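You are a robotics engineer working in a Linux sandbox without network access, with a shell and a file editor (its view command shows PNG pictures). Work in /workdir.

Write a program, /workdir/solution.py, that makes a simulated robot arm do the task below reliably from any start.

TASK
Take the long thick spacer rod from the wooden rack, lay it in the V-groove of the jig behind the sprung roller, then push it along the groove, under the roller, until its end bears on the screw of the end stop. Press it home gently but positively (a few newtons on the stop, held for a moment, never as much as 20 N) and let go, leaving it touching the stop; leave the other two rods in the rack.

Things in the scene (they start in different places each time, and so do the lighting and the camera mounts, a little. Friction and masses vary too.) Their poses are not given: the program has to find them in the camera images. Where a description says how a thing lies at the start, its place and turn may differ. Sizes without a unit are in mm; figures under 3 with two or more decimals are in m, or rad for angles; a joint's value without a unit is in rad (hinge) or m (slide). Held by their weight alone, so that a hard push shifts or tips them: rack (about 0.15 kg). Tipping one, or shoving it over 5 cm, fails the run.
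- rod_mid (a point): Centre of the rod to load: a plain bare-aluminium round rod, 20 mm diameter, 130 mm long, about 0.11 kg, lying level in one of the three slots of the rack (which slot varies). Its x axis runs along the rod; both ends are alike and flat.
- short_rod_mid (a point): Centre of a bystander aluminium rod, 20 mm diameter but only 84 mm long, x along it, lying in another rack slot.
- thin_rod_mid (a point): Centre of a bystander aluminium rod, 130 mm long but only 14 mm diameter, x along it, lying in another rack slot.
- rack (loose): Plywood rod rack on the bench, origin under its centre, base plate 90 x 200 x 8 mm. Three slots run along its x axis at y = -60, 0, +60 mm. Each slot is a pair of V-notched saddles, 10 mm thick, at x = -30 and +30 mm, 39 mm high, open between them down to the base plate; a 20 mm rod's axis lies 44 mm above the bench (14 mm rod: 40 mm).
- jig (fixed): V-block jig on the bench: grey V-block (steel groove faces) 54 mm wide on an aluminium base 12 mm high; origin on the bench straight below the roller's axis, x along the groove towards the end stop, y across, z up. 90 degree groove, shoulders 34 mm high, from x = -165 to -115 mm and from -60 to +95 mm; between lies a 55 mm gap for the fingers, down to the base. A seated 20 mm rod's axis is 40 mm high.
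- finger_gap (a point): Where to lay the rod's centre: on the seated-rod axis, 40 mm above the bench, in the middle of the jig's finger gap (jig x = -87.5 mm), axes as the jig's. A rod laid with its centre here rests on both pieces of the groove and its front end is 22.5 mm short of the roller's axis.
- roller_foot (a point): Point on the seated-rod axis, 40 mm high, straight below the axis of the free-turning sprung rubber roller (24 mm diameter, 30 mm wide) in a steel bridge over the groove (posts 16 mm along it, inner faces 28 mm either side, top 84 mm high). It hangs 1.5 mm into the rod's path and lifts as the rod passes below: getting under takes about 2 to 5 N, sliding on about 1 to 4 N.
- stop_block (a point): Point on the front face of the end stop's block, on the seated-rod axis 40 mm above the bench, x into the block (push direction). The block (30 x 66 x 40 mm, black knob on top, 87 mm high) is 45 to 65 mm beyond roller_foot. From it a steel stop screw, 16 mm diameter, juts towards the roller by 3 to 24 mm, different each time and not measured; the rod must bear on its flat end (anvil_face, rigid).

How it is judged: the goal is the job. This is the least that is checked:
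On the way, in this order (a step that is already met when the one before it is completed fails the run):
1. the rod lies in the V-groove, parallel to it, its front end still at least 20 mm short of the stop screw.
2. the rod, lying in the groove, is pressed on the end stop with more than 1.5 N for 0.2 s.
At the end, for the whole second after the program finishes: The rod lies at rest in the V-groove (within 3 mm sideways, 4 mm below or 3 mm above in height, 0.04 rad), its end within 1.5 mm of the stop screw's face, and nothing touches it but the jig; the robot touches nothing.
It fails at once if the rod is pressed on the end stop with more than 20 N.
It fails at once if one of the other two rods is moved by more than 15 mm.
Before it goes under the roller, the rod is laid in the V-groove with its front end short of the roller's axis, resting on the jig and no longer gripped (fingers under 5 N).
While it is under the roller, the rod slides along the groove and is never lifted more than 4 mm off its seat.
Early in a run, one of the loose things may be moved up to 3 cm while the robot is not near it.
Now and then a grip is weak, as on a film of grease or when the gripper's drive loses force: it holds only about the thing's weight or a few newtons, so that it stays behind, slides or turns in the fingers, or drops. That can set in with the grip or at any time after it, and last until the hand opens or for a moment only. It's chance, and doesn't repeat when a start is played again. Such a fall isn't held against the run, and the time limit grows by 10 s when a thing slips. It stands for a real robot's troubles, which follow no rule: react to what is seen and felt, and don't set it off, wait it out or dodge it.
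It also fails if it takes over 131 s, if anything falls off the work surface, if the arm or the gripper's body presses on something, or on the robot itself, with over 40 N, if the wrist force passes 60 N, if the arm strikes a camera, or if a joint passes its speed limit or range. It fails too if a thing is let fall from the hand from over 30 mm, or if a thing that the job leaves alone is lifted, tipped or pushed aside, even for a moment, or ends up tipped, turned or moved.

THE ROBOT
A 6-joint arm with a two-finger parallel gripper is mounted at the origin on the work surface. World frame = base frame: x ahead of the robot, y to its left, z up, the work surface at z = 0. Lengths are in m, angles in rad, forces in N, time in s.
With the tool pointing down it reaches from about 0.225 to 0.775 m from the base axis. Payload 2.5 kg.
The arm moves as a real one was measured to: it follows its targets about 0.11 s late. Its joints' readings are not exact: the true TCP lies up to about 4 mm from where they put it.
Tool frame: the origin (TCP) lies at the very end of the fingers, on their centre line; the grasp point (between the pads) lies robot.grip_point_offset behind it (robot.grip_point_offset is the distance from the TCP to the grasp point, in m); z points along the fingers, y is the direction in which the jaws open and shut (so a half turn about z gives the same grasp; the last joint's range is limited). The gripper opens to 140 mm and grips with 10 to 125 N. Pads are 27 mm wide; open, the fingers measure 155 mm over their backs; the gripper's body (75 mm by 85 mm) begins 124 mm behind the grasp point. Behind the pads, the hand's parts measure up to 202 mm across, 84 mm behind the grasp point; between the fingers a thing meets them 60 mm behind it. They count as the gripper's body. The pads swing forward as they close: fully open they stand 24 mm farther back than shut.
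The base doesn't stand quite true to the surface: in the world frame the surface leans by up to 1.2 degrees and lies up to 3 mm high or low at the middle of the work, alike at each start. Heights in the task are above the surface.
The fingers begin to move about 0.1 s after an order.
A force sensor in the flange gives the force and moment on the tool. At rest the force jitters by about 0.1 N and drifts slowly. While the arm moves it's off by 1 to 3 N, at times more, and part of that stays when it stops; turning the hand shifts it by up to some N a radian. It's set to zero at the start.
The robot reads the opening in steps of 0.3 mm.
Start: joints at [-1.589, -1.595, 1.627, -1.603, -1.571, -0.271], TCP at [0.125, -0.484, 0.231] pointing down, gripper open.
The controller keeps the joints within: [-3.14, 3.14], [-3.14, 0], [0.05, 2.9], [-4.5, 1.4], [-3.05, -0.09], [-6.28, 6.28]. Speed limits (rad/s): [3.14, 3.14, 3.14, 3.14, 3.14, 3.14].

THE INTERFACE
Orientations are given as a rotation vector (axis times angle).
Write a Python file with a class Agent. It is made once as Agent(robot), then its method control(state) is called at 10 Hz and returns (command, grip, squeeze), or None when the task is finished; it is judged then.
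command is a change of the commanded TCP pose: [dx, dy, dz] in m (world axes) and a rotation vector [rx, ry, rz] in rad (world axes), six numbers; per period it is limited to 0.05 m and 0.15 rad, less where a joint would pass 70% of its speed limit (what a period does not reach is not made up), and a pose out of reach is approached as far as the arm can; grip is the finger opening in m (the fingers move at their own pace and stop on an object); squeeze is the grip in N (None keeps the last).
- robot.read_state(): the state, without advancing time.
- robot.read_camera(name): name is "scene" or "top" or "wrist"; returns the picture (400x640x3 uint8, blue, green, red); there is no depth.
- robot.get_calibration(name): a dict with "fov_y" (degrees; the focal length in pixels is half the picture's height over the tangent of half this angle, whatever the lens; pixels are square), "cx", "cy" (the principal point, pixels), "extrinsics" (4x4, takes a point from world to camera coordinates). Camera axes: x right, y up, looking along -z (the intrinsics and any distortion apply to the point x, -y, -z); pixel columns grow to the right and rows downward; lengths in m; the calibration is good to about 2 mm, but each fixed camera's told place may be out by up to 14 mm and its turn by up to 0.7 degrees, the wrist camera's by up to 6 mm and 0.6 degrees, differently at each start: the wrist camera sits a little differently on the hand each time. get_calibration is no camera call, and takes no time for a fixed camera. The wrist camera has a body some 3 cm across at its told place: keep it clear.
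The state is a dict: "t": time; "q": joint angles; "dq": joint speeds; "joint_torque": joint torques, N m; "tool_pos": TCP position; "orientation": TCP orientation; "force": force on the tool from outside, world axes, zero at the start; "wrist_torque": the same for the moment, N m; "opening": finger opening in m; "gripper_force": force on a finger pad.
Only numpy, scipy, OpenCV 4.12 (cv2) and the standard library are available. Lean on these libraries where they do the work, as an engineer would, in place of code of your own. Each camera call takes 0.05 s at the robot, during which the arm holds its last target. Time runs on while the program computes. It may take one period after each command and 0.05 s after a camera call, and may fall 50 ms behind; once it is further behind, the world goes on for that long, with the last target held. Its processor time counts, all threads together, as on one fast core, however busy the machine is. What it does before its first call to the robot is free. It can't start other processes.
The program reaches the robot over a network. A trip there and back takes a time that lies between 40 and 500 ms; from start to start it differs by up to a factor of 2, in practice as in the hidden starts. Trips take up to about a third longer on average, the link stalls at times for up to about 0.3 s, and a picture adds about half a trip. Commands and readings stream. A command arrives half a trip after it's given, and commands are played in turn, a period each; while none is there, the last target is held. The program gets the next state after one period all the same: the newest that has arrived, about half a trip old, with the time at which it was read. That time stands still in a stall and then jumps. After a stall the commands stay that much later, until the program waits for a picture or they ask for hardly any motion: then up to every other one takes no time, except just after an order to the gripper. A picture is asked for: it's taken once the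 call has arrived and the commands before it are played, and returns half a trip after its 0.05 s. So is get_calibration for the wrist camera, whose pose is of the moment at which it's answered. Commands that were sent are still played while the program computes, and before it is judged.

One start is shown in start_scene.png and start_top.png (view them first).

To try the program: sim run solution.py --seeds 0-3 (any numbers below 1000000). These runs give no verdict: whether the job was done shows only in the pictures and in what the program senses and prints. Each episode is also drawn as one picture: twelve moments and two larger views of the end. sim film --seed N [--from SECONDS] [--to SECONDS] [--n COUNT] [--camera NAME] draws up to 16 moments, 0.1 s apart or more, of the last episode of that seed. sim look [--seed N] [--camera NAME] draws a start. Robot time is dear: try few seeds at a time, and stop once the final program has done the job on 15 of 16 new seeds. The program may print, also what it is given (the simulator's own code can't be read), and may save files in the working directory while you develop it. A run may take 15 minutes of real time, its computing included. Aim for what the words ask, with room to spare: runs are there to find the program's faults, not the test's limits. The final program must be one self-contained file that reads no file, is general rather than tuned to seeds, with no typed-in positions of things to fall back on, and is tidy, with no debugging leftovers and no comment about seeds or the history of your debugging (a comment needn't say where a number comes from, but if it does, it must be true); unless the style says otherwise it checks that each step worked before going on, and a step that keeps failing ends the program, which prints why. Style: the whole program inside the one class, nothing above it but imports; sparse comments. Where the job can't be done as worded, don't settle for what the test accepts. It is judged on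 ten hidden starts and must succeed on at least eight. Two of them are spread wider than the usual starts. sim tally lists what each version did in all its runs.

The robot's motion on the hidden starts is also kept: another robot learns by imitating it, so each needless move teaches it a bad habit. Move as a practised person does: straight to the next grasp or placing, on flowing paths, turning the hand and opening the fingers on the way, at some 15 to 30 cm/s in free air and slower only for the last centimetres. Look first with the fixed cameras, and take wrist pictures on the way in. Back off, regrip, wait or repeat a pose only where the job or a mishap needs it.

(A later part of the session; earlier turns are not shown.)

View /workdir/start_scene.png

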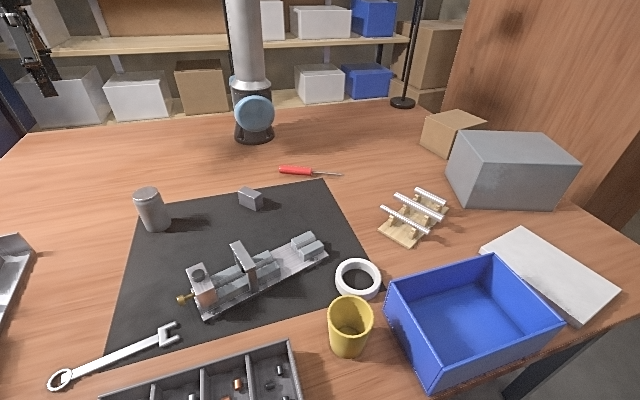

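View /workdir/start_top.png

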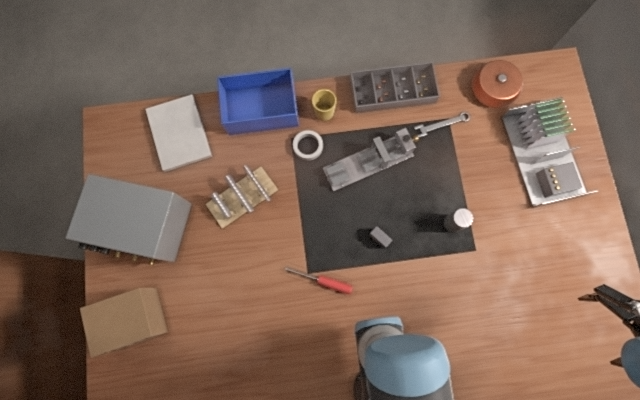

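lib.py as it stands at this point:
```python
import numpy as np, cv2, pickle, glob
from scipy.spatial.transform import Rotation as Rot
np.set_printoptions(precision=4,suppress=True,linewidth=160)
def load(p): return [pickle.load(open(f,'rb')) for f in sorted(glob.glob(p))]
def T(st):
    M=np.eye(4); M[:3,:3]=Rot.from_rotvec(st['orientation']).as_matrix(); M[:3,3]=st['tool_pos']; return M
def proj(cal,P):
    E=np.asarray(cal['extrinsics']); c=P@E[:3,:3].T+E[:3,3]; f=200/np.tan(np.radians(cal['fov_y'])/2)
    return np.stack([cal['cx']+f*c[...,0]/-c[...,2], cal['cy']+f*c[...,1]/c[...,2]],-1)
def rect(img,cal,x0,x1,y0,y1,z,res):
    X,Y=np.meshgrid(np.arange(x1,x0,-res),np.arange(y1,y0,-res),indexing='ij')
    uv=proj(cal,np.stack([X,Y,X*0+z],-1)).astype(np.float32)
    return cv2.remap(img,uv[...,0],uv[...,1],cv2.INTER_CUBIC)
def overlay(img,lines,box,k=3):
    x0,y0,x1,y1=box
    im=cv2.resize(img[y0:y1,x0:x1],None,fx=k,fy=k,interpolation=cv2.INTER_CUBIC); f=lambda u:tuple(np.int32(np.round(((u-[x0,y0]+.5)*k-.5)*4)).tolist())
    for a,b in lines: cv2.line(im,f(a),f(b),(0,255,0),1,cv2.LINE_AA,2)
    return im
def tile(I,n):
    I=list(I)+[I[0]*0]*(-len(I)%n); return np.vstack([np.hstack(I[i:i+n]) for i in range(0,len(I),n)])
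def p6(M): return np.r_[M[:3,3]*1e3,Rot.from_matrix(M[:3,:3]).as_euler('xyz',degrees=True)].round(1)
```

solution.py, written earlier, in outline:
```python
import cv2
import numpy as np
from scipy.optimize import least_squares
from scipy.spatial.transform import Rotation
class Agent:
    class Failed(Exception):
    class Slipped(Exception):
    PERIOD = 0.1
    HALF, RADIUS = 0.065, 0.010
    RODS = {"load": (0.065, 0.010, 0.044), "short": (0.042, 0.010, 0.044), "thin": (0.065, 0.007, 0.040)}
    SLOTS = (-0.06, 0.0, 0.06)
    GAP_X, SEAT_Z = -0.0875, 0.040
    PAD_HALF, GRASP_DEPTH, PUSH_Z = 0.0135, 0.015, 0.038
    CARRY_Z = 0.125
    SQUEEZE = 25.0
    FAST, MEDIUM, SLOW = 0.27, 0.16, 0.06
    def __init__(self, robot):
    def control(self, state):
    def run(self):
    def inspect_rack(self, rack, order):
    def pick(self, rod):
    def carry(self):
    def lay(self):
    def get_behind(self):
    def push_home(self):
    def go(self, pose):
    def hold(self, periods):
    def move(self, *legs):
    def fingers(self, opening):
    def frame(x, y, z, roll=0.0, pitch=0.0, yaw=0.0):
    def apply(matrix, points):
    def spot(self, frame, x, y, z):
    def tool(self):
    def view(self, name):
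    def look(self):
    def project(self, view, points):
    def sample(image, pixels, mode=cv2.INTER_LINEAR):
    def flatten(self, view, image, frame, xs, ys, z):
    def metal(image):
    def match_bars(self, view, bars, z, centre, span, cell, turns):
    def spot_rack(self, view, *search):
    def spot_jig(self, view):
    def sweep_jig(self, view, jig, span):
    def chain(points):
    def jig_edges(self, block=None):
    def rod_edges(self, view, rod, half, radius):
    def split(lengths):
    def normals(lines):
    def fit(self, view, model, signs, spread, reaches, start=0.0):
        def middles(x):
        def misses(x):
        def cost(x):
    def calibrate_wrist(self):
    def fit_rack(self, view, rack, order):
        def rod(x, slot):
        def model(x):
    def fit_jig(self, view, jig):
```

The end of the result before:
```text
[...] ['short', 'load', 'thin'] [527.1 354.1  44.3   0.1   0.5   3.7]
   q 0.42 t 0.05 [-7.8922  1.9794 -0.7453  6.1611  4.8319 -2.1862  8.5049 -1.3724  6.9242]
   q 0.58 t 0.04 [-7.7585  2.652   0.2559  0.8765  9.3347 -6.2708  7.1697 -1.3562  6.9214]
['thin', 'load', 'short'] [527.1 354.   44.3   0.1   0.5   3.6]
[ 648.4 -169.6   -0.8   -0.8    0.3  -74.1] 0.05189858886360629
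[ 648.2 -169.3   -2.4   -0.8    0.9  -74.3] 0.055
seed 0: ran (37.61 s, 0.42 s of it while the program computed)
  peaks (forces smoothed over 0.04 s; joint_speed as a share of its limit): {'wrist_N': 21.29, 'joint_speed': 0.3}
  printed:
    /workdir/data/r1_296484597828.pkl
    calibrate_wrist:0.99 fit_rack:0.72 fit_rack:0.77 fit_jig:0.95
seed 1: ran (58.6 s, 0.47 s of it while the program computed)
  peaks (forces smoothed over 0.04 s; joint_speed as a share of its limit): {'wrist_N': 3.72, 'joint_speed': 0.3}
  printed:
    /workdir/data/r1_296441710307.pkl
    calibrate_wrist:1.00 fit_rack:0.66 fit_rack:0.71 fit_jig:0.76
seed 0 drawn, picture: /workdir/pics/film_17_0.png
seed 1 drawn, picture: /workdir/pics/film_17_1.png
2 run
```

```bash
cd /workdir; python3 -c "import matplotlib; print(matplotlib.__version__)"; cat > show.py <<'E'
from lib import *
import sys
I=[]
for d in load(sys.argv[1]):
    row=[]
    for k,(n,v,st) in enumerate(d['pics']):
        if k<2: continue
        L=[f[1] for f in d['fits'] if f[0]==k]
        row.append(overlay(v['image'],L[-1] if L else [],(250,0,450,300),2))
    I.append(row)
n=max(map(len,I)); cv2.imwrite('a.png',np.vstack([tile(r,n) for r in I]))
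E
python3 show.py 'data/r1_*'
```

View /workdir/a.png

View /workdir/pics/film_17_1.png

```text
Traceback (most recent call last):
  File "<string>", line 1, in <module>
    import matplotlib; print(matplotlib.__version__)
    ^^^^^^^^^^^^^^^^^
ModuleNotFoundError: No module named 'matplotlib'
```

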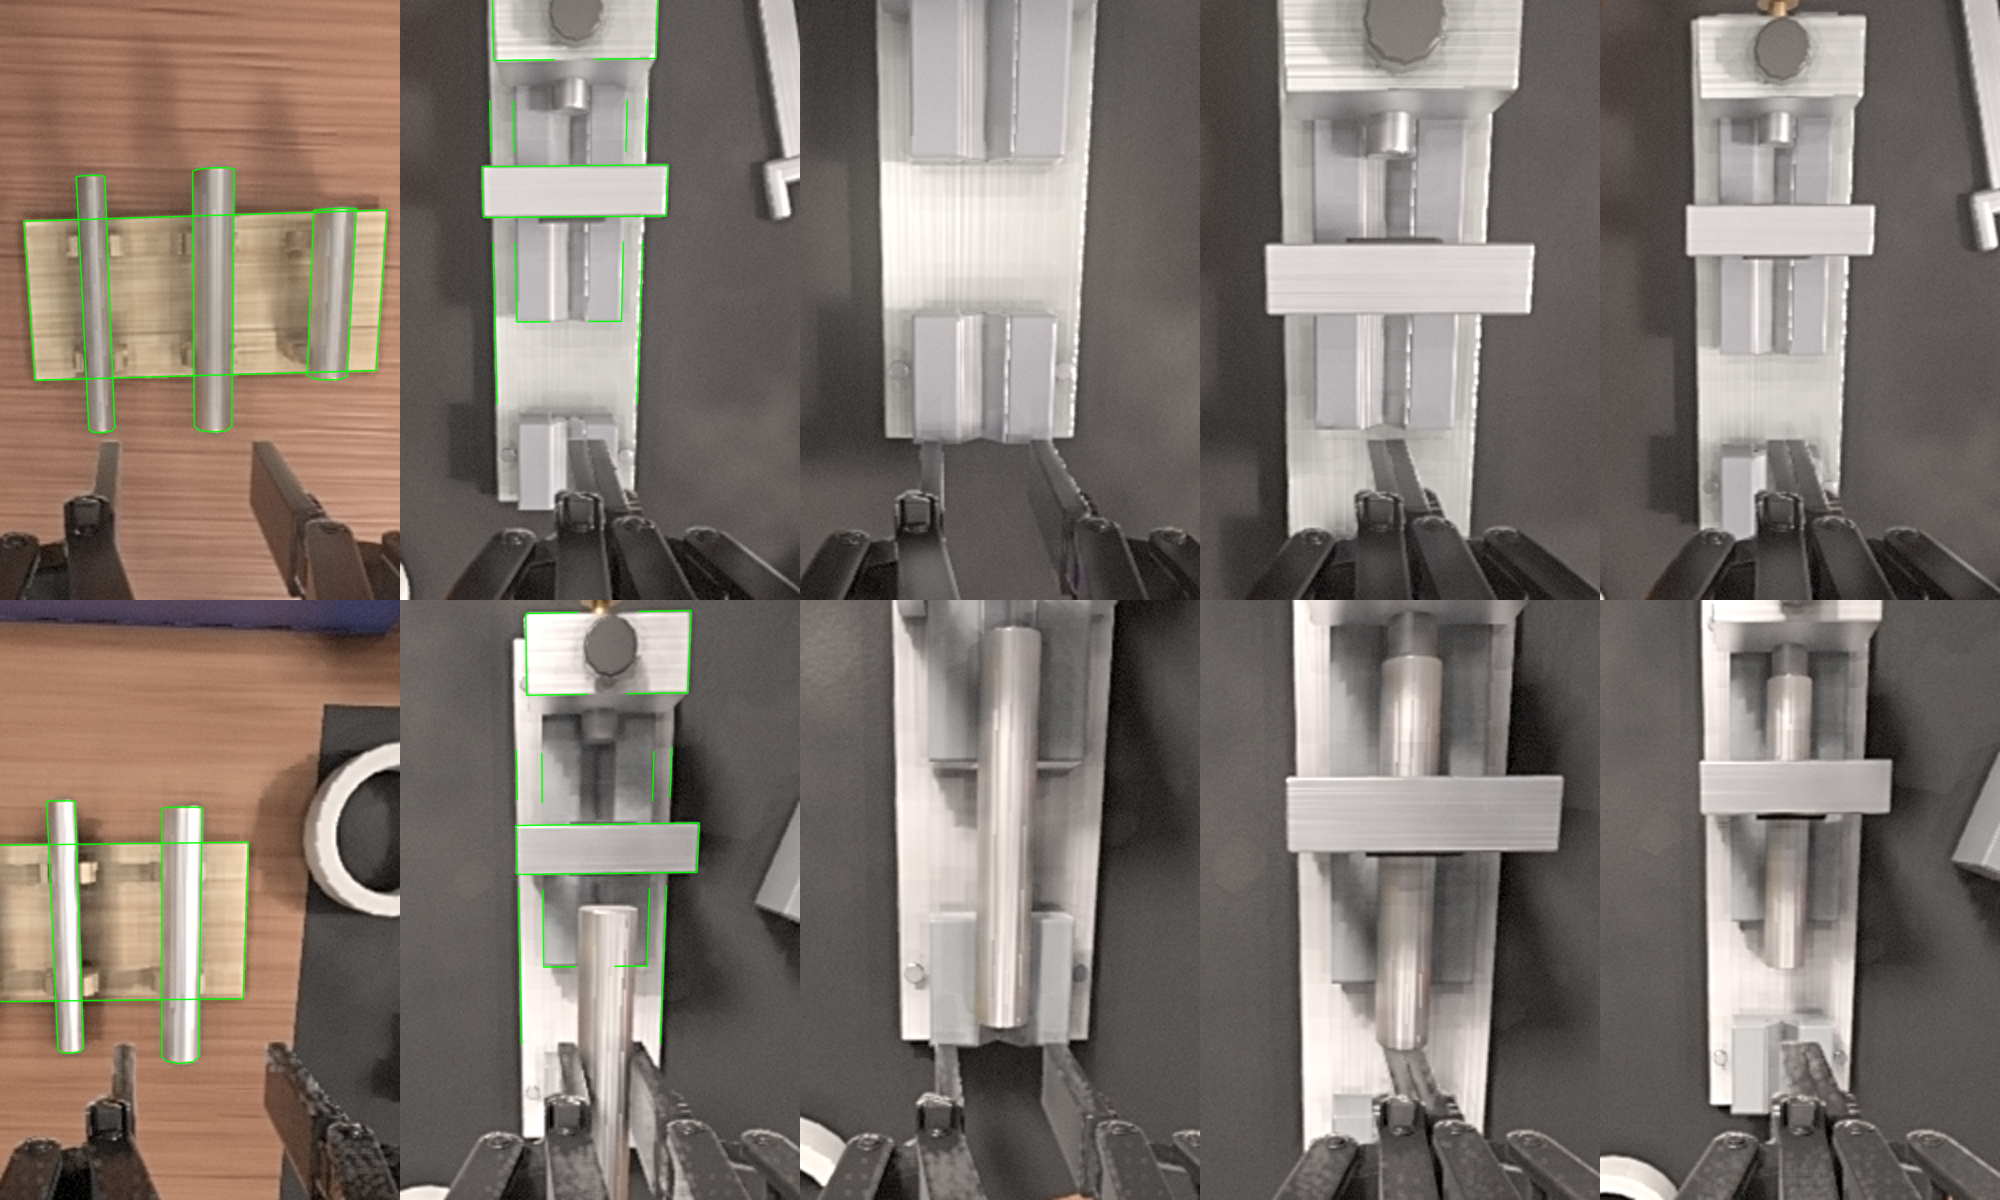

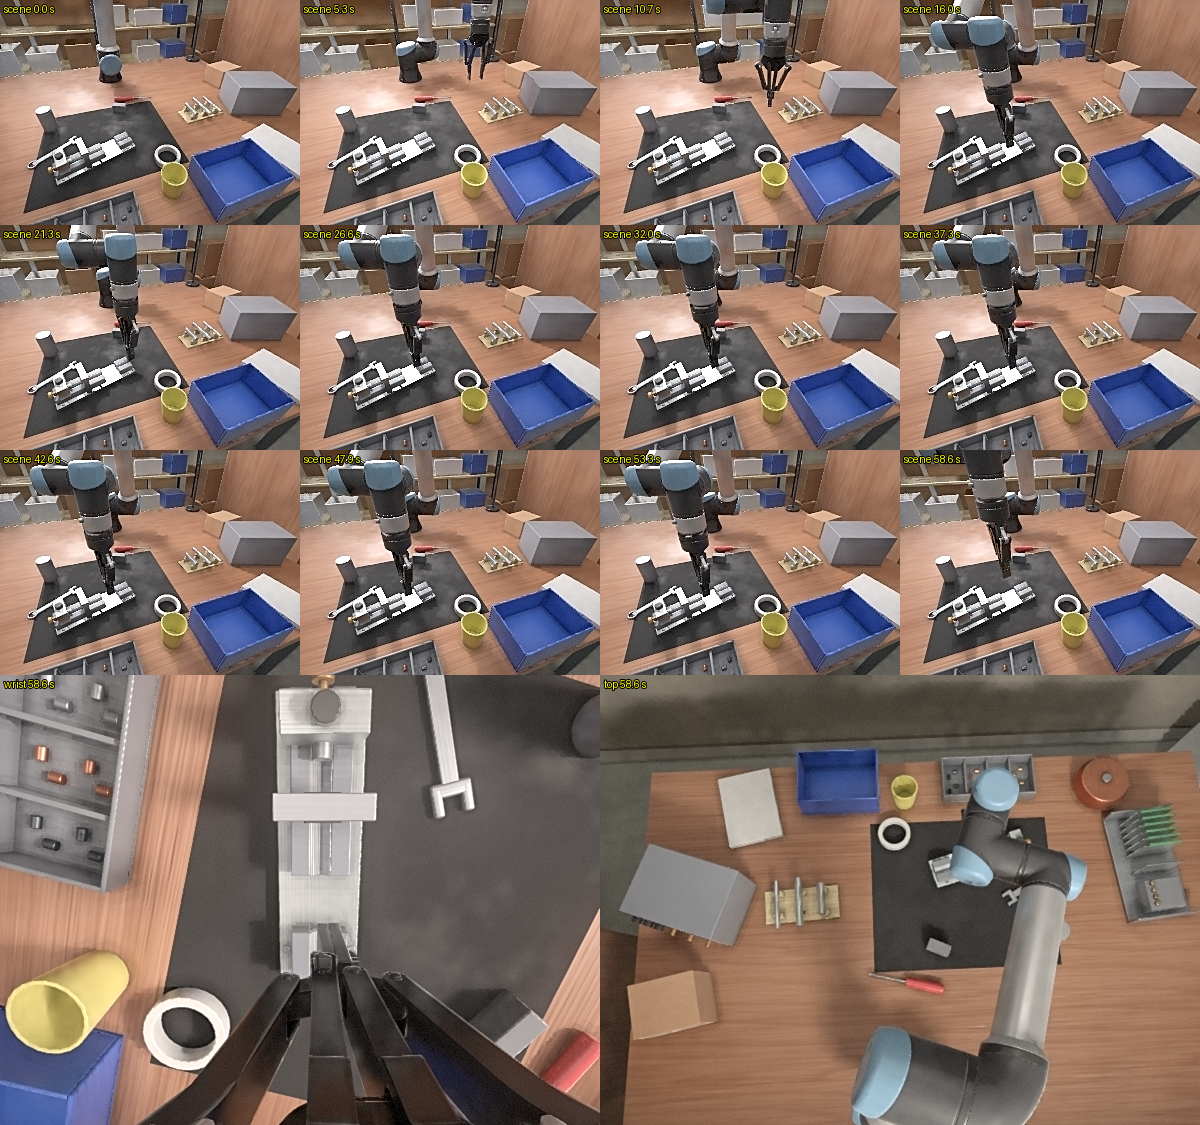

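```bash
cd /workdir; cat > tr.py <<'E'
from lib import *
import sys
d=load(sys.argv[1])[0]; J=np.linalg.inv(d['jig']); t0,t1=map(float,sys.argv[2:4]); k=int(sys.argv[4]) if len(sys.argv)>4 else 1
f=lambda v,n=1:' '.join(f'{x:6.{n}f}' for x in v)
for st,p,g,ph in d['log'][::k]:
    if t0<=st['t']<=t1: print(f"{st['t']:.2f}",ph[:16].ljust(16),f((J[:3,:3]@p[:3]+J[:3,3])[::2]*1e3,2),'|',f((J[:3,:3]@st['tool_pos']+J[:3,3])*1e3,2),'|F',f(J[:3,:3]@st['force']),'|M',f(J[:3,:3]@st['wrist_torque'],2),'|',f([g*1e3,st['opening']*1e3,st['gripper_force']]))
E
python3 tr.py data/r1_296441710307.pkl 7.3 10; echo; python3 tr.py data/r1_296484597828.pkl 13.3 24;echo; python3 tr.py data/r1_296484597828.pkl 24 32 4; python3 tr.py data/r1_296484597828.pkl 32 36
```

```text
7.30 pick/move/go     -536.19  48.17 | -559.50  -2.47 115.02 |F   -3.8    1.3   -0.1 |M  -0.07   0.05   0.09 |   50.0   49.8    0.0
7.41 pick/move/go     -536.12  39.13 | -553.12   6.70 104.17 |F   -3.8    1.5    0.8 |M  -0.01   0.01   0.08 |   50.0   49.8    0.0
7.52 pick/move/go     -536.06  32.47 | -547.36  14.60  94.14 |F   -4.6    1.5    1.5 |M  -0.02   0.03   0.09 |   50.0   49.8    0.0
7.59 pick/move/go     -536.02  28.22 | -543.72  20.06  87.10 |F   -4.1    2.6    0.0 |M   0.04  -0.02   0.08 |   50.0   49.8    0.0
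7.69 pick/move/go     -536.01  26.31 | -539.43  26.05  75.92 |F   -3.4    2.6    0.2 |M   0.06  -0.05   0.08 |   50.0   49.8    0.0
7.80 pick/move/go     -536.01  25.94 | -537.00  29.43  63.27 |F   -3.9    2.1    1.5 |M   0.05  -0.02   0.09 |   50.0   49.8    0.0
7.91 pick/move/go     -536.01  25.94 | -536.28  30.43  51.25 |F   -3.9    2.1    0.3 |M   0.01   0.01   0.07 |   50.0   49.8    0.0
8.00 pick/fingers/hol -536.01  25.94 | -536.13  30.61  42.41 |F   -4.5    2.6    0.6 |M   0.01  -0.00   0.09 |    0.0   49.8    0.0
8.12 pick/fingers/hol -536.01  25.94 | -536.05  30.69  33.94 |F   -4.5    2.4    0.5 |M   0.00  -0.00   0.08 |    0.0   49.8    0.0
8.21 pick/fingers/hol -536.01  25.94 | -536.02  30.79  29.60 |F   -5.0    2.7   -0.6 |M   0.00   0.00   0.09 |    0.0   49.8    0.0
8.30 pick/fingers/hol -536.01  25.94 | -536.01  30.77  27.11 |F   -4.4    2.0    0.5 |M  -0.00  -0.00   0.08 |    0.0   49.8    0.0
8.43 pick/fingers/hol -536.01  25.94 | -536.00  30.83  26.04 |F   -3.9    2.0    0.2 |M   0.00   0.00   0.08 |    0.0   49.8    0.0
8.52 pick/fingers/hol -536.01  25.94 | -536.00  30.87  25.94 |F   -4.3    1.9    0.6 |M   0.00   0.00   0.08 |    0.0   49.8    0.0
8.60 pick/fingers/hol -536.01  25.94 | -536.00  30.88  25.94 |F   -4.4    2.1    0.3 |M   0.01   0.00   0.09 |    0.0   35.9    0.0
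8.69 carry/move/go    -536.01  26.01 | -535.95  30.95  26.02 |F   -3.7    1.3    1.8 |M  -0.15  -0.16   0.08 |    0.0   18.3   27.1
8.82 carry/move/go    -536.01  26.97 | -535.96  30.95  26.04 |F   -3.5    1.5    1.9 |M  -0.08  -0.13   0.07 |    0.0   18.3   27.1
8.87 carry/move/go    -536.04  30.50 | -535.96  30.95  26.04 |F   -3.7    1.7    1.8 |M  -0.06  -0.12   0.07 |    0.0   18.3   27.1
8.97 carry/move/go    -536.11  39.12 | -535.97  30.91  25.97 |F   -3.8    2.3    0.5 |M   0.05  -0.06   0.07 |    0.0   19.7    6.7
9.10 carry/move/go    -536.24  53.81 | -535.97  30.91  25.95 |F   -4.1    2.0    0.4 |M   0.02  -0.08   0.06 |    0.0   19.7    5.2
9.20 carry/move/go    -535.72  72.18 | -535.97  30.91  25.96 |F   -4.0    2.2    0.2 |M   0.04  -0.08   0.07 |    0.0   19.7    5.2
9.30 carry/move/go    -530.14  88.26 | -535.97  30.88  26.01 |F   -4.2    2.4   -0.1 |M   0.06  -0.03   0.07 |    0.0   19.7    5.2
9.39 carry/move/go    -514.79  97.79 | -535.97  30.79  26.61 |F   -4.2    1.9   -0.9 |M   0.01  -0.02   0.08 |    0.0   19.7    5.1
9.49 carry/move/go    -491.00 101.62 | -536.00  30.69  29.17 |F   -4.4    2.6   -1.8 |M   0.01   0.03   0.07 |    0.0   19.7    4.9
9.62 carry/move/go    -464.27 103.47 | -536.07  30.61  37.41 |F   -4.8    2.3   -0.9 |M   0.01   0.04   0.09 |    0.0   19.7    4.2
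9.70 carry/move/go    -437.40 105.23 | -536.15  30.52  46.58 |F   -3.9    2.9    2.5 |M  -0.03  -0.13   0.09 |    0.0   18.3    3.0
9.82 carry/move/go    -410.54 106.99 | -535.75  30.34  64.69 |F   -4.9    3.3    0.0 |M  -0.02   0.10   0.09 |    0.0    0.0    0.0
9.91 carry/move/go    -383.67 108.74 | -532.99  30.09  78.50 |F   -5.5    2.1    0.0 |M  -0.00   0.16   0.08 |    0.0    0.0    0.0

13.32 lay/go           -87.55  29.70 | -87.55  -0.16  29.87 |F    0.8    2.8   -1.3 |M   0.09  -0.02   0.00 |    0.0   18.3   26.7
13.45 lay/go           -87.55  29.40 | -87.55  -0.16  29.87 |F    0.6    2.6   -0.9 |M   0.08  -0.04   0.01 |    0.0   18.3   26.7
13.55 lay/go           -87.54  29.10 | -87.55  -0.16  29.87 |F    0.7    2.9   -1.1 |M   0.09  -0.04   0.01 |    0.0   18.3   26.7
13.66 lay/go           -87.54  28.80 | -87.55  -0.16  29.88 |F    0.7    3.2   -1.0 |M   0.10  -0.04   0.01 |    0.0   18.3   26.7
13.76 lay/go           -87.54  28.50 | -87.55  -0.15  29.86 |F    0.6    2.8   -1.1 |M   0.09  -0.03   0.01 |    0.0   18.3   26.7
13.82 lay/go           -87.53  28.20 | -87.55  -0.15  29.75 |F    0.6    2.7   -0.9 |M   0.08  -0.03   0.00 |    0.0   18.3   26.7
13.97 lay/go           -87.53  27.90 | -87.54  -0.15  29.35 |F    0.7    2.1   -0.7 |M   0.06  -0.03  -0.01 |    0.0   18.3   26.7
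14.07 lay/go           -87.53  27.60 | -87.54  -0.15  29.05 |F    0.2    2.3   -0.9 |M   0.06  -0.03  -0.00 |    0.0   18.3   26.7
14.17 lay/go           -87.52  27.30 | -87.54  -0.15  28.75 |F    0.1    2.2   -0.7 |M   0.07  -0.02   0.01 |    0.0   18.3   26.7
14.22 lay/go           -87.52  27.00 | -87.53  -0.15  28.57 |F    0.0    2.2   -1.0 |M   0.07  -0.03   0.01 |    0.0   18.3   26.7
14.36 lay/go           -87.52  26.70 | -87.53  -0.14  28.18 |F    0.5    2.2   -1.2 |M   0.06  -0.02   0.00 |    0.0   18.3   26.7
14.45 lay/go           -87.51  26.40 | -87.53  -0.14  27.90 |F    0.7    2.2   -1.0 |M   0.06  -0.03   0.01 |    0.0   18.3   26.7
14.56 lay/go           -87.51  26.10 | -87.52  -0.14  27.58 |F    0.9    2.4   -0.8 |M   0.06  -0.03  -0.01 |    0.0   18.3   26.7
14.64 lay/go           -87.51  25.80 | -87.52  -0.14  27.32 |F    1.0    2.4   -1.4 |M   0.07  -0.03   0.01 |    0.0   18.3   26.7
14.77 lay/go           -87.51  25.50 | -87.52  -0.14  26.95 |F    0.4    2.6   -1.2 |M   0.05  -0.03   0.01 |    0.0   18.3   26.7
14.85 lay/go           -87.50  25.20 | -87.51  -0.13  26.70 |F    0.9    2.5   -1.3 |M   0.07  -0.02   0.00 |    0.0   18.3   26.7
14.97 lay/go           -87.50  24.90 | -87.51  -0.13  26.35 |F    0.7    2.4   -1.1 |M   0.06  -0.03   0.00 |    0.0   18.3   26.7
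15.07 lay/go           -87.50  24.60 | -87.51  -0.13  26.05 |F    0.5    2.2   -1.3 |M   0.07  -0.04  -0.01 |    0.0   18.3   26.7
15.15 lay/go           -87.49  24.30 | -87.51  -0.13  25.81 |F    0.8    1.4   -0.8 |M  -0.05  -0.06  -0.03 |    0.0   18.3   26.7
15.22 lay/go           -87.49  24.00 | -87.50  -0.14  25.60 |F    0.6    1.5    0.3 |M  -0.14  -0.08  -0.03 |    0.0   18.3   26.8
15.36 lay/go           -87.49  23.70 | -87.51  -0.11  25.26 |F    0.7    1.5    0.8 |M  -0.25  -0.07  -0.07 |    0.0   18.3   26.9
15.47 lay/hold/go      -87.49  23.70 | -87.52  -0.09  24.98 |F    0.5    1.0    1.7 |M  -0.39  -0.06  -0.08 |    0.0   18.3   27.0
15.54 lay/hold/go      -87.49  23.70 | -87.52  -0.08  24.82 |F    0.6   -0.6    4.8 |M  -0.84  -0.12  -0.09 |    0.0   18.3   27.2
15.67 lay/hold/go      -87.49  23.70 | -87.52  -0.05  24.69 |F    0.7   -3.4   10.2 |M  -1.80  -0.22  -0.09 |    0.0   18.3   27.7
15.77 lay/hold/go      -87.49  23.70 | -87.53  -0.04  24.60 |F    0.9   -5.7   14.8 |M  -2.55  -0.29  -0.07 |    0.0   18.3   28.1
15.82 lay/hold/go      -87.49  23.70 | -87.52  -0.03  24.56 |F    1.0   -7.0   17.1 |M  -2.94  -0.35  -0.08 |    0.0   18.3   28.3
15.90 lay/hold/go      -87.49  23.70 | -87.53  -0.01  24.54 |F    1.0   -7.9   18.4 |M  -3.23  -0.38  -0.08 |    0.0   18.3   28.4
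16.05 lay/fingers/hold -87.49  23.70 | -87.53  -0.00  24.53 |F    1.0   -8.3   18.4 |M  -3.26  -0.39  -0.09 |   34.0   18.3   28.4
16.16 lay/fingers/hold -87.49  23.70 | -87.53  -0.01  24.53 |F    0.6   -8.1   18.4 |M  -3.26  -0.39  -0.09 |   34.0   18.3   28.4
16.27 lay/fingers/hold -87.49  23.70 | -87.53  -0.01  24.53 |F    1.2   -8.0   18.7 |M  -3.25  -0.38  -0.08 |   34.0   18.3   28.4
16.37 lay/fingers/hold -87.49  23.70 | -87.53  -0.01  24.53 |F    0.9   -8.0   18.7 |M  -3.26  -0.38  -0.10 |   34.0   18.3   28.4
16.40 lay/fingers/hold -87.49  23.70 | -87.53  -0.01  24.53 |F    1.1   -8.2   18.4 |M  -3.27  -0.39  -0.08 |   34.0   18.3   28.4
16.52 lay/fingers/hold -87.49  23.70 | -87.56   0.03  24.31 |F    1.0    2.2   -0.2 |M   0.07  -0.12  -0.02 |   34.0   24.4    0.0
16.62 get_behind/move/ -87.49  23.77 | -87.50   0.03  23.79 |F    0.5    2.4   -0.1 |M   0.07  -0.03   0.00 |   34.0   33.9    0.0
16.70 get_behind/move/ -87.49  24.73 | -87.49   0.02  23.72 |F    0.5    2.3   -0.1 |M   0.07  -0.03  -0.01 |   34.0   33.9    0.0
16.85 get_behind/move/ -87.49  27.73 | -87.49   0.01  23.70 |F    0.2    2.1   -0.0 |M   0.07  -0.03   0.00 |   34.0   33.9    0.0
16.93 get_behind/move/ -87.49  32.77 | -87.49   0.01  23.70 |F    0.4    2.4   -0.1 |M   0.07  -0.02   0.00 |   34.0   33.9    0.0
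17.02 get_behind/move/ -88.02  38.46 | -87.49   0.01  23.70 |F    0.6    2.2   -0.2 |M   0.07  -0.03  -0.00 |   34.0   33.9    0.0
17.15 get_behind/move/ -91.83  42.67 | -87.49   0.01  23.74 |F    0.8    2.0   -0.2 |M   0.06  -0.03   0.00 |   34.0   33.9    0.0
17.27 get_behind/move/ -101.54  44.11 | -87.48  -0.03  24.42 |F    0.6    2.4   -0.7 |M   0.07  -0.03   0.01 |   34.0   33.9    0.0
17.37 get_behind/move/ -115.97  43.35 | -87.47  -0.07  26.59 |F    0.9    2.6   -1.1 |M   0.08  -0.04  -0.00 |   34.0   33.9    0.0
17.43 get_behind/move/ -131.84  41.90 | -87.46  -0.06  29.16 |F    1.2    2.4   -1.3 |M   0.07  -0.04  -0.00 |   34.0   33.9    0.0
17.52 get_behind/move/ -147.67  40.44 | -87.64  -0.04  33.30 |F    0.6    2.3   -1.8 |M   0.06  -0.06  -0.00 |   34.0   33.9    0.0
17.67 get_behind/move/ -161.65  39.14 | -90.58   0.10  40.71 |F    1.8    1.5   -0.3 |M   0.05  -0.18  -0.00 |   34.0   33.9    0.0
17.73 get_behind/move/ -170.50  38.32 | -94.93   0.16  42.70 |F    0.7    1.6   -0.5 |M   0.05  -0.09   0.01 |   34.0   33.9    0.0
17.83 get_behind/move/ -173.66  38.03 | -105.63   0.21  43.68 |F    0.4    2.4   -0.0 |M   0.07  -0.08   0.01 |   34.0   33.9    0.0
17.96 get_behind/move/ -174.00  38.00 | -123.80   0.19  42.61 |F   -0.0    1.6    1.1 |M   0.08  -0.06   0.01 |   34.0   33.9    0.0
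18.07 get_behind/look/ -174.00  38.00 | -140.78   0.13  41.09 |F   -0.8    1.8    0.1 |M   0.06   0.02   0.01 |    0.0   33.9    0.0
18.14 push_home/move/g -173.96  38.00 | -151.89   0.11  40.07 |F    0.5    1.6   -0.1 |M   0.10   0.07   0.01 |    0.0   33.9    0.0
18.76 push_home/move/g -173.49  38.00 | -174.00  -0.00  38.00 |F    0.8    2.6    0.3 |M   0.08  -0.06  -0.00 |    0.0    0.0    0.0
18.87 push_home/move/g -171.99  38.00 | -174.00  -0.00  38.00 |F    0.9    2.9    0.4 |M   0.09  -0.05   0.01 |    0.0    0.0    0.0
18.99 push_home/move/g -169.46  38.00 | -174.00  -0.00  38.00 |F    1.1    2.7    0.3 |M   0.09  -0.04  -0.00 |    0.0    0.0    0.0
19.10 push_home/move/g -166.50  38.00 | -173.98   0.00  38.00 |F    0.9    3.0    0.3 |M   0.08  -0.04  -0.00 |    0.0    0.0    0.0
19.21 push_home/move/g -163.50  38.00 | -173.77   0.01  38.00 |F    0.8    2.6    0.1 |M   0.08  -0.04   0.00 |    0.0    0.0    0.0
19.29 push_home/move/g -160.50  38.00 | -173.18  -0.00  37.99 |F    0.9    2.4   -0.2 |M   0.08  -0.02   0.00 |    0.0    0.0    0.0
19.35 push_home/move/g -157.50  38.00 | -172.40  -0.00  38.00 |F    0.8    2.3   -0.7 |M   0.06  -0.02   0.00 |    0.0    0.0    0.0
19.50 push_home/move/g -154.50  38.00 | -169.24   0.00  38.00 |F   -0.1    2.5   -0.1 |M   0.09   0.01   0.01 |    0.0    0.0    0.0
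19.59 push_home/move/g -151.50  38.00 | -166.75  -0.00  38.00 |F   -0.8    2.7   -0.2 |M   0.08   0.00   0.02 |    0.0    0.0    0.0
19.69 push_home/move/g -148.50  38.00 | -163.84   0.01  38.01 |F   -0.4    2.6    0.4 |M   0.07   0.16  -0.01 |    0.0    0.0    0.3
19.80 push_home/move/g -145.50  38.00 | -160.62   0.02  38.04 |F   -1.0    2.2    0.4 |M   0.06   0.18   0.02 |    0.0   -0.0    0.3
19.89 push_home/move/g -142.50  38.00 | -157.88   0.03  38.05 |F   -0.4    2.0    0.4 |M   0.06   0.19   0.01 |    0.0   -0.0    0.3
20.00 push_home/move/g -139.50  38.00 | -154.63   0.04  38.05 |F   -1.0    2.6    0.5 |M   0.07   0.20   0.02 |    0.0   -0.0    0.3
20.10 push_home/move/g -136.50  38.00 | -152.07   0.06  38.06 |F   -0.9    2.6    0.6 |M   0.09   0.22   0.01 |    0.0   -0.0    0.3
20.20 push_home/move/g -133.50  38.00 | -149.56   0.06  38.07 |F   -0.7    2.7    0.7 |M   0.10   0.21   0.01 |    0.0   -0.0    0.3
20.30 push_home/move/g -130.50  38.00 | -146.77   0.07  38.09 |F   -2.6    2.3    1.2 |M   0.05   0.83   0.02 |    0.0   -0.0    1.3
20.38 push_home/move/g -127.50  38.00 | -144.62   0.06  38.12 |F   -1.4    2.7    1.1 |M   0.02   0.69   0.02 |    0.0    0.0    1.1
20.50 push_home/move/g -124.50  38.00 | -140.84   0.07  38.14 |F   -1.8    2.7    1.3 |M  -0.03   0.63   0.02 |    0.0    0.0    1.0
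20.56 push_home/move/g -121.50  38.00 | -139.09   0.07  38.15 |F   -2.0    2.8    1.5 |M  -0.03   0.62   0.01 |    0.0   -0.0    1.0
20.65 push_home/move/g -118.50  38.00 | -136.34   0.08  38.16 |F   -2.1    2.7    1.6 |M  -0.07   0.65   0.01 |    0.0   -0.0    1.0
20.76 push_home/move/g -115.50  38.00 | -133.09   0.08  38.17 |F   -2.1    2.0    2.0 |M  -0.08   0.65   0.01 |    0.0   -0.0    1.0
20.90 push_home/move/g -112.70  38.00 | -128.86   0.09  38.18 |F   -1.8    1.8    1.3 |M  -0.07   0.64   0.00 |    0.0   -0.0    1.0
20.99 push_home/move/g -110.69  38.00 | -126.08   0.10  38.17 |F   -1.6    2.1    2.0 |M   0.01   0.62   0.02 |    0.0   -0.0    1.0
21.07 push_home/move/g -109.79  38.00 | -123.84   0.11  38.18 |F   -1.7    2.3    2.2 |M  -0.02   0.65   0.01 |    0.0   -0.0    1.0
21.20 push_home/move/g -109.64  38.00 | -119.84   0.11  38.18 |F   -2.1    2.0    2.9 |M  -0.02   0.65   0.02 |    0.0   -0.0    1.0
21.30 push_home/go     -109.49  38.00 | -116.87   0.12  38.20 |F   -2.9    1.2    1.8 |M  -0.06   0.65   0.01 |    0.0   -0.0    1.0
21.38 push_home/go     -109.34  38.00 | -114.47   0.11  38.19 |F   -2.2    1.8    2.3 |M  -0.02   0.63   0.02 |    0.0   -0.0    1.0
21.49 push_home/go     -109.19  38.00 | -111.94   0.11  38.19 |F   -2.4    1.5    1.8 |M  -0.06   0.65   0.02 |    0.0   -0.0    1.0
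21.60 push_home/go     -109.04  38.00 | -110.51   0.11  38.19 |F   -2.2    2.6    1.8 |M  -0.06   0.65   0.02 |    0.0   -0.0    1.0
21.69 push_home/go     -108.89  38.00 | -110.07   0.11  38.20 |F   -2.5    2.0    1.7 |M  -0.06   0.67   0.02 |    0.0   -0.0    1.1
21.77 push_home/go     -108.74  38.00 | -109.91   0.12  38.20 |F   -3.0    2.4    1.7 |M  -0.05   0.67   0.01 |    0.0   -0.0    1.1
21.87 push_home/go     -108.59  38.00 | -109.76   0.11  38.20 |F   -2.6    2.4    2.1 |M  -0.06   0.69   0.01 |    0.0   -0.0    1.1
21.97 push_home/go     -108.44  38.00 | -109.61   0.11  38.20 |F   -2.6    2.2    2.0 |M  -0.05   0.69   0.02 |    0.0   -0.0    1.1
22.09 push_home/go     -108.29  38.00 | -109.42   0.11  38.20 |F   -2.6    2.1    2.0 |M  -0.06   0.70   0.02 |    0.0   -0.0    1.1
22.15 push_home/go     -108.14  38.00 | -109.32   0.11  38.19 |F   -2.5    1.8    1.3 |M  -0.03   0.66   0.02 |    0.0   -0.0    1.0
22.15 push_home/go     -107.99  38.00 | -109.32   0.11  38.19 |F   -2.5    1.8    1.3 |M  -0.03   0.66   0.02 |    0.0   -0.0    1.0
22.40 push_home/go     -107.84  38.00 | -108.95   0.11  38.19 |F   -2.7    1.9    1.8 |M  -0.04   0.68   0.03 |    0.0   -0.0    1.0
22.48 push_home/go     -107.69  38.00 | -108.83   0.11  38.18 |F   -2.3    2.2    2.0 |M  -0.04   0.67   0.02 |    0.0   -0.0    1.0
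22.59 push_home/go     -107.54  38.00 | -108.73   0.11  38.19 |F   -2.6    2.2    2.1 |M  -0.05   0.68   0.03 |    0.0   -0.0    1.0
22.70 push_home/go     -107.39  38.00 | -108.49   0.11  38.19 |F   -2.6    2.1    1.5 |M  -0.04   0.67   0.01 |    0.0   -0.0    1.1
22.77 push_home/go     -107.24  38.00 | -108.34   0.11  38.19 |F   -2.4    2.3    1.4 |M  -0.06   0.69   0.02 |    0.0   -0.0    1.1
22.88 push_home/go     -107.09  38.00 | -108.18   0.11  38.20 |F   -2.9    1.9    1.9 |M  -0.05   0.69   0.03 |    0.0   -0.0    1.1
22.96 push_home/go     -106.94  38.00 | -108.06   0.11  38.20 |F   -2.8    1.7    1.8 |M  -0.05   0.69   0.02 |    0.0   -0.0    1.1
23.06 push_home/go     -106.79  38.00 | -107.93   0.11  38.19 |F   -2.2    2.1    2.1 |M  -0.04   0.67   0.03 |    0.0   -0.0    1.1
23.15 push_home/go     -106.64  38.00 | -107.79   0.11  38.20 |F   -2.5    2.3    1.8 |M  -0.06   0.68   0.01 |    0.0   -0.0    1.1
23.29 push_home/go     -106.49  38.00 | -107.58   0.11  38.20 |F   -2.7    2.1    2.0 |M  -0.07   0.68   0.01 |    0.0   -0.0    1.1
23.38 push_home/go     -106.34  38.00 | -107.46   0.11  38.19 |F   -2.7    1.9    1.9 |M  -0.07   0.69   0.03 |    0.0   -0.0    1.1
23.47 push_home/go     -106.19  38.00 | -107.32   0.10  38.19 |F   -2.1    2.1    1.6 |M  -0.03   0.66   0.02 |    0.0   -0.0    1.0
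23.58 push_home/go     -106.04  38.00 | -107.14   0.11  38.19 |F   -2.5    2.4    1.6 |M  -0.04   0.66   0.01 |    0.0   -0.0    1.0
23.68 push_home/go     -105.89  38.00 | -107.00   0.11  38.19 |F   -1.8    1.9    2.2 |M  -0.05   0.66   0.01 |    0.0   -0.0    1.0
23.79 push_home/go     -105.74  38.00 | -106.83   0.11  38.19 |F   -2.1    2.0    2.0 |M  -0.05   0.66   0.02 |    0.0   -0.0    1.0
23.89 push_home/go     -105.59  38.00 | -106.68   0.11  38.19 |F   -2.1    2.3    1.6 |M  -0.05   0.66   0.01 |    0.0   -0.0    1.1
23.99 push_home/go     -105.44  38.00 | -106.53   0.11  38.19 |F   -2.1    2.0    1.8 |M  -0.05   0.66   0.02 |    0.0   -0.0    1.1

24.38 push_home/go     -104.84  38.00 | -105.96   0.11  38.19 |F   -1.7    2.4    1.8 |M  -0.04   0.66   0.02 |    0.0   -0.0    1.1
24.79 push_home/go     -104.24  38.00 | -105.36   0.11  38.19 |F   -1.9    2.0    2.0 |M  -0.03   0.66   0.01 |    0.0   -0.0    1.0
25.19 push_home/go     -103.64  38.00 | -104.76   0.11  38.19 |F   -2.2    2.1    1.8 |M  -0.05   0.66   0.00 |    0.0   -0.0    1.1
25.59 push_home/go     -103.04  38.00 | -104.17   0.11  38.19 |F   -2.2    2.2    2.5 |M  -0.05   0.67   0.02 |    0.0   -0.0    1.1
25.98 push_home/go     -102.44  38.00 | -103.60   0.12  38.20 |F   -1.9    1.7    2.8 |M  -0.06   0.68   0.02 |    0.0   -0.0    1.1
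26.40 push_home/go     -101.84  38.00 | -102.91   0.11  38.19 |F   -1.7    1.9    2.5 |M  -0.04   0.65   0.01 |    0.0   -0.0    1.1
26.76 push_home/go     -101.24  38.00 | -102.40   0.12  38.20 |F   -1.3    2.0    2.0 |M  -0.06   0.64   0.01 |    0.0   -0.0    1.1
27.19 push_home/go     -100.64  38.00 | -101.75   0.11  38.18 |F   -1.4    1.9    2.3 |M  -0.03   0.63   0.00 |    0.0   -0.0    1.0
27.60 push_home/go     -100.04  38.00 | -101.21   0.12  38.20 |F   -1.8    2.1    2.4 |M  -0.05   0.66   0.01 |    0.0   -0.0    1.1
27.98 push_home/go     -99.44  38.00 | -100.64   0.12  38.20 |F   -1.9    1.3    2.1 |M  -0.07   0.66   0.00 |    0.0   -0.0    1.1
28.40 push_home/go     -98.84  38.00 | -100.00   0.11  38.19 |F   -1.9    1.9    2.4 |M  -0.04   0.65   0.01 |    0.0   -0.0    1.1
28.77 push_home/go     -98.24  38.00 | -99.48   0.11  38.19 |F   -2.0    2.1    2.3 |M  -0.06   0.69   0.01 |    0.0   -0.0    1.1
29.20 push_home/go     -97.64  38.00 | -98.73   0.10  38.18 |F   -1.7    2.3    2.5 |M  -0.05   0.66   0.00 |    0.0   -0.0    1.1
29.58 push_home/go     -97.04  38.00 | -98.15   0.12  38.19 |F   -2.1    1.8    2.2 |M  -0.06   0.66   0.03 |    0.0   -0.0    1.1
30.00 push_home/go     -96.44  38.00 | -97.52   0.11  38.19 |F   -2.2    2.1    1.8 |M  -0.04   0.67   0.02 |    0.0   -0.0    1.0
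30.40 push_home/go     -95.84  38.00 | -96.92   0.12  38.19 |F   -2.4    2.4    2.3 |M  -0.04   0.67   0.00 |    0.0   -0.0    1.1
30.76 push_home/go     -95.24  38.00 | -96.46   0.11  38.18 |F   -2.3    2.3    2.4 |M  -0.02   0.67   0.02 |    0.0   -0.0    1.0
31.19 push_home/go     -94.64  38.00 | -95.70   0.11  38.19 |F   -2.1    2.5    2.4 |M  -0.03   0.67   0.01 |    0.0   -0.0    1.1
31.54 push_home/go     -94.04  38.00 | -95.23   0.11  38.19 |F   -2.2    2.4    2.8 |M  -0.05   0.66   0.02 |    0.0   -0.0    1.1
31.99 push_home/go     -93.44  38.00 | -94.56   0.11  38.19 |F   -2.0    2.8    2.7 |M  -0.05   0.68   0.00 |    0.0   -0.0    1.1
32.08 push_home/go     -93.29  38.00 | -94.41   0.11  38.18 |F   -2.2    2.7    2.2 |M   0.00   0.65   0.01 |    0.0   -0.0    1.0
32.15 push_home/go     -93.14  38.00 | -94.36   0.11  38.18 |F   -2.0    2.8    2.7 |M   0.00   0.65   0.02 |    0.0   -0.0    1.0
32.23 push_home/go     -92.99  38.00 | -94.30   0.11  38.18 |F   -2.8    2.3    2.6 |M  -0.01   0.87   0.02 |    0.0   -0.0    1.4
32.39 push_home/go     -92.84  38.00 | -94.24   0.11  38.19 |F   -4.6    2.6    2.7 |M   0.02   1.40   0.04 |    0.0   -0.0    2.1
32.49 push_home/hold/g -92.84  38.00 | -94.20   0.10  38.20 |F   -5.4    2.7    2.2 |M   0.04   1.69   0.03 |    0.0   -0.0    2.6
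32.58 push_home/hold/g -92.84  38.00 | -94.18   0.10  38.20 |F   -5.8    2.8    2.4 |M   0.05   1.90   0.04 |    0.0   -0.0    2.9
32.65 push_home/hold/g -92.84  38.00 | -94.16   0.09  38.20 |F   -6.2    2.9    2.5 |M   0.07   2.11   0.03 |    0.0   -0.0    3.2
32.75 push_home/hold/g -92.84  38.00 | -94.13   0.10  38.21 |F   -7.2    3.0    2.6 |M   0.08   2.40   0.05 |    0.0   -0.0    3.6
32.88 push_home/hold/g -92.84  38.00 | -94.08   0.09  38.21 |F   -8.1    2.8    2.4 |M   0.11   2.74   0.05 |    0.0   -0.0    4.1
33.00 push_home/hold/g -92.84  38.00 | -94.07   0.09  38.21 |F   -8.5    2.8    2.8 |M   0.13   2.86   0.05 |    0.0   -0.0    4.3
33.11 push_home/hold/g -92.84  38.00 | -94.07   0.09  38.21 |F   -8.4    2.4    2.7 |M   0.13   2.86   0.05 |    0.0   -0.0    4.3
33.18 push_home/hold/g -92.84  38.00 | -94.08   0.09  38.22 |F   -8.7    2.6    2.6 |M   0.12   2.84   0.05 |    0.0   -0.0    4.3
33.30 push_home/hold/g -92.84  38.00 | -94.08   0.09  38.22 |F   -8.4    2.7    2.3 |M   0.11   2.86   0.06 |    0.0   -0.0    4.3
33.40 push_home/hold/g -92.84  38.00 | -94.08   0.09  38.22 |F   -8.7    2.7    2.4 |M   0.12   2.85   0.06 |    0.0   -0.0    4.3
33.50 push_home/look/l -92.84  38.00 | -94.08   0.09  38.21 |F   -8.5    2.9    2.8 |M   0.12   2.86   0.05 |    0.0   -0.0    4.3
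33.60 push_home/move/g -92.88  38.00 | -94.08   0.09  38.21 |F   -8.4    3.1    2.4 |M   0.12   2.86   0.06 |    0.0   -0.0    4.3
34.27 push_home/move/g -93.35  38.00 | -94.08   0.09  38.22 |F   -8.7    2.9    2.6 |M   0.12   2.87   0.05 |    0.0   -0.0    4.3
34.37 push_home/move/g -94.85  38.00 | -94.08   0.09  38.21 |F   -8.4    2.9    2.8 |M   0.13   2.86   0.04 |    0.0   -0.0    4.3
34.39 push_home/move/g -97.37  38.04 | -94.08   0.08  38.21 |F   -8.5    2.6    2.7 |M   0.12   2.87   0.05 |    0.0   -0.0    4.3
34.56 push_home/move/g -100.18  39.38 | -94.09   0.09  38.21 |F   -8.6    2.6    2.0 |M   0.12   2.85   0.06 |    0.0   -0.0    4.3
34.67 push_home/move/g -102.49  45.35 | -94.11   0.09  38.22 |F   -8.6    2.9    2.7 |M   0.11   2.85   0.05 |    0.0   -0.0    4.3
34.77 push_home/move/g -104.13  57.23 | -94.18   0.07  38.21 |F   -8.2    2.5    2.4 |M   0.09   2.74   0.04 |    0.0   -0.0    4.1
34.87 push_home/move/g -105.36  72.58 | -94.30   0.07  38.19 |F   -5.1    2.3    2.6 |M   0.03   1.67   0.03 |    0.0   -0.0    2.6
34.97 push_home/move/g -106.52  88.49 | -94.75   0.04  38.10 |F    0.7    2.9   -0.1 |M   0.09  -0.06   0.00 |    0.0   -0.0    0.0
35.07 push_home/move/g -107.59 103.14 | -96.80  -0.06  38.12 |F    0.5    2.7   -0.8 |M   0.08  -0.04   0.01 |    0.0   -0.0    0.0
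35.12 push_home/move/g -108.33 113.21 | -98.09  -0.04  38.51 |F    0.6    3.3   -0.6 |M   0.07  -0.03   0.01 |    0.0   -0.0    0.0
35.27 push_home/move/g -108.63 117.36 | -101.79  -0.25  44.33 |F    1.3    2.3   -1.1 |M   0.06  -0.03  -0.00 |    0.0   -0.0    0.0
35.36 push_home/move/g -108.67 117.99 | -103.48  -0.27  53.49 |F    0.7    2.6   -0.5 |M   0.07  -0.02  -0.00 |    0.0   -0.0    0.0
35.43 push_home/look/l -108.67 117.99 | -104.58  -0.25  63.67 |F    1.5    2.5   -1.2 |M   0.06  -0.02   0.01 |    0.0   -0.0    0.0
35.54                  -108.67 117.99 | -105.92  -0.25  80.32 |F    1.2    2.4    0.1 |M   0.05  -0.03  -0.01 |    0.0   -0.0    0.0
```

```bash
cd /workdir; cat > t4.py <<'E'
from lib import *
from solution import Agent
a=Agent(None)
def screw(view,jig,block):
    xs=np.arange(block-.028,block+.002,.0005); arc=np.linspace(-.9,.9,13)
    P=np.stack(np.broadcast_arrays(xs[:,None],.008*np.sin(arc),.04+.008*np.cos(arc)),-1)
    im=np.log(cv2.GaussianBlur(view['image'].astype(np.float32),(0,0),.7).mean(2)+10)
    S=a.sample(im,a.project(view,a.apply(jig,P)))
    c=abs(S[4:]-S[:-4]).mean(1)
    print(f'{block*1e3:.1f} from {xs[2]*1e3:.1f}',(c[::2]*100).round().astype(int))
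for d in load('data/r1*'):
    screw(d['pics'][3][1],d['jig'],d['block'])
for d in load('data/survey*'):
    v=dict(d['pics'][0]['cal'],image=d['pics'][0]['img']); j=a.spot_jig(v)
    p=d['pics'][3];v=dict(p['cal'],image=p['img']); J,b,q=a.fit_jig(v,a.sweep_jig(v,j,.04)[0]); screw(v,J,b)
I=[]
for d in load('data/r1*'):
    n,v,st=d['pics'][3]
    R=T(st)@a.frame(0,0,-.015,np.pi)
    m=lambda x:a.rod_edges(v,R@a.frame(x[0],x[1],x[2],0,x[3],x[4]),.065,.01)
    x,q=a.fit(v,m,0,(.005,.0005,.005,.1,.005),(6,3,2)); print(x*1e3,q); I.append(overlay(v['image'],a.project(v,m(x)),(280,0,420,330)))
    for k,x0 in ((4,-.0875),(6,.049-.065)):
        n,v,st=d['pics'][k]; R=d['jig']@a.frame(x0,0,.04)
        x,q=a.fit(v,m,0,(.005,.001,.001,.005,.01),(6,3,2)); print(x*1e3,q); I.append(overlay(v['image'],a.project(v,m(x)),(280,0,420,330)))
cv2.imwrite('a.png',tile(I[3:],3))
E
python3 t4.py
```

View /workdir/a.png

```text
51.9 from 24.9 [ 1  2  1  1  1  1  2  5  5  3  5  9  9 18 28 18  2  3  2  1  1  1  4  6  6  6 10 10]
61.9 from 34.9 [ 1  2  2  1  2  3  3  8 13 14  5 18 31 29 25 14  3  6  5  3  1  1  4  9 13  9 11 29]
57.2 from 30.2 [ 5  2  4 13 11  3 19 35 39 25  5  4  2  2  2  5  6  5  3  1  2  2  7 11 10  2 11 19]
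61.9 from 34.9 [ 2  2  1  2  3  3  4  8 13 10  7 21 26 26 23 10  3  8  7  4  1  1  5 10 13  7 13 29]
51.9 from 24.9 [ 1  1  1  1  1  1  3  7  6  4  8 10  9 19 28 16  3  4  2  1  1  1  3  5  5  7 10 10]
[  2.3793   0.6035   3.7628 -31.8181  -3.4264] 0.2557262724096125
[-0.7356  1.2914 -0.8599 -0.506  -2.2107] 0.5145841598510742
[ 1.6942  0.3146 -0.2261 -0.1403 -4.7979] 0.45992901450709295
[ 0.4994 -0.1792 -1.8281 40.8761 -2.1098] 0.6929432695562189
[ 0.3673  0.0101 -0.5837 -0.0865 -2.4532] 0.7594346618652343
[ 0.0752 -0.0244 -0.0019 -0.0789 -1.2813] 0.7610712553325453
```

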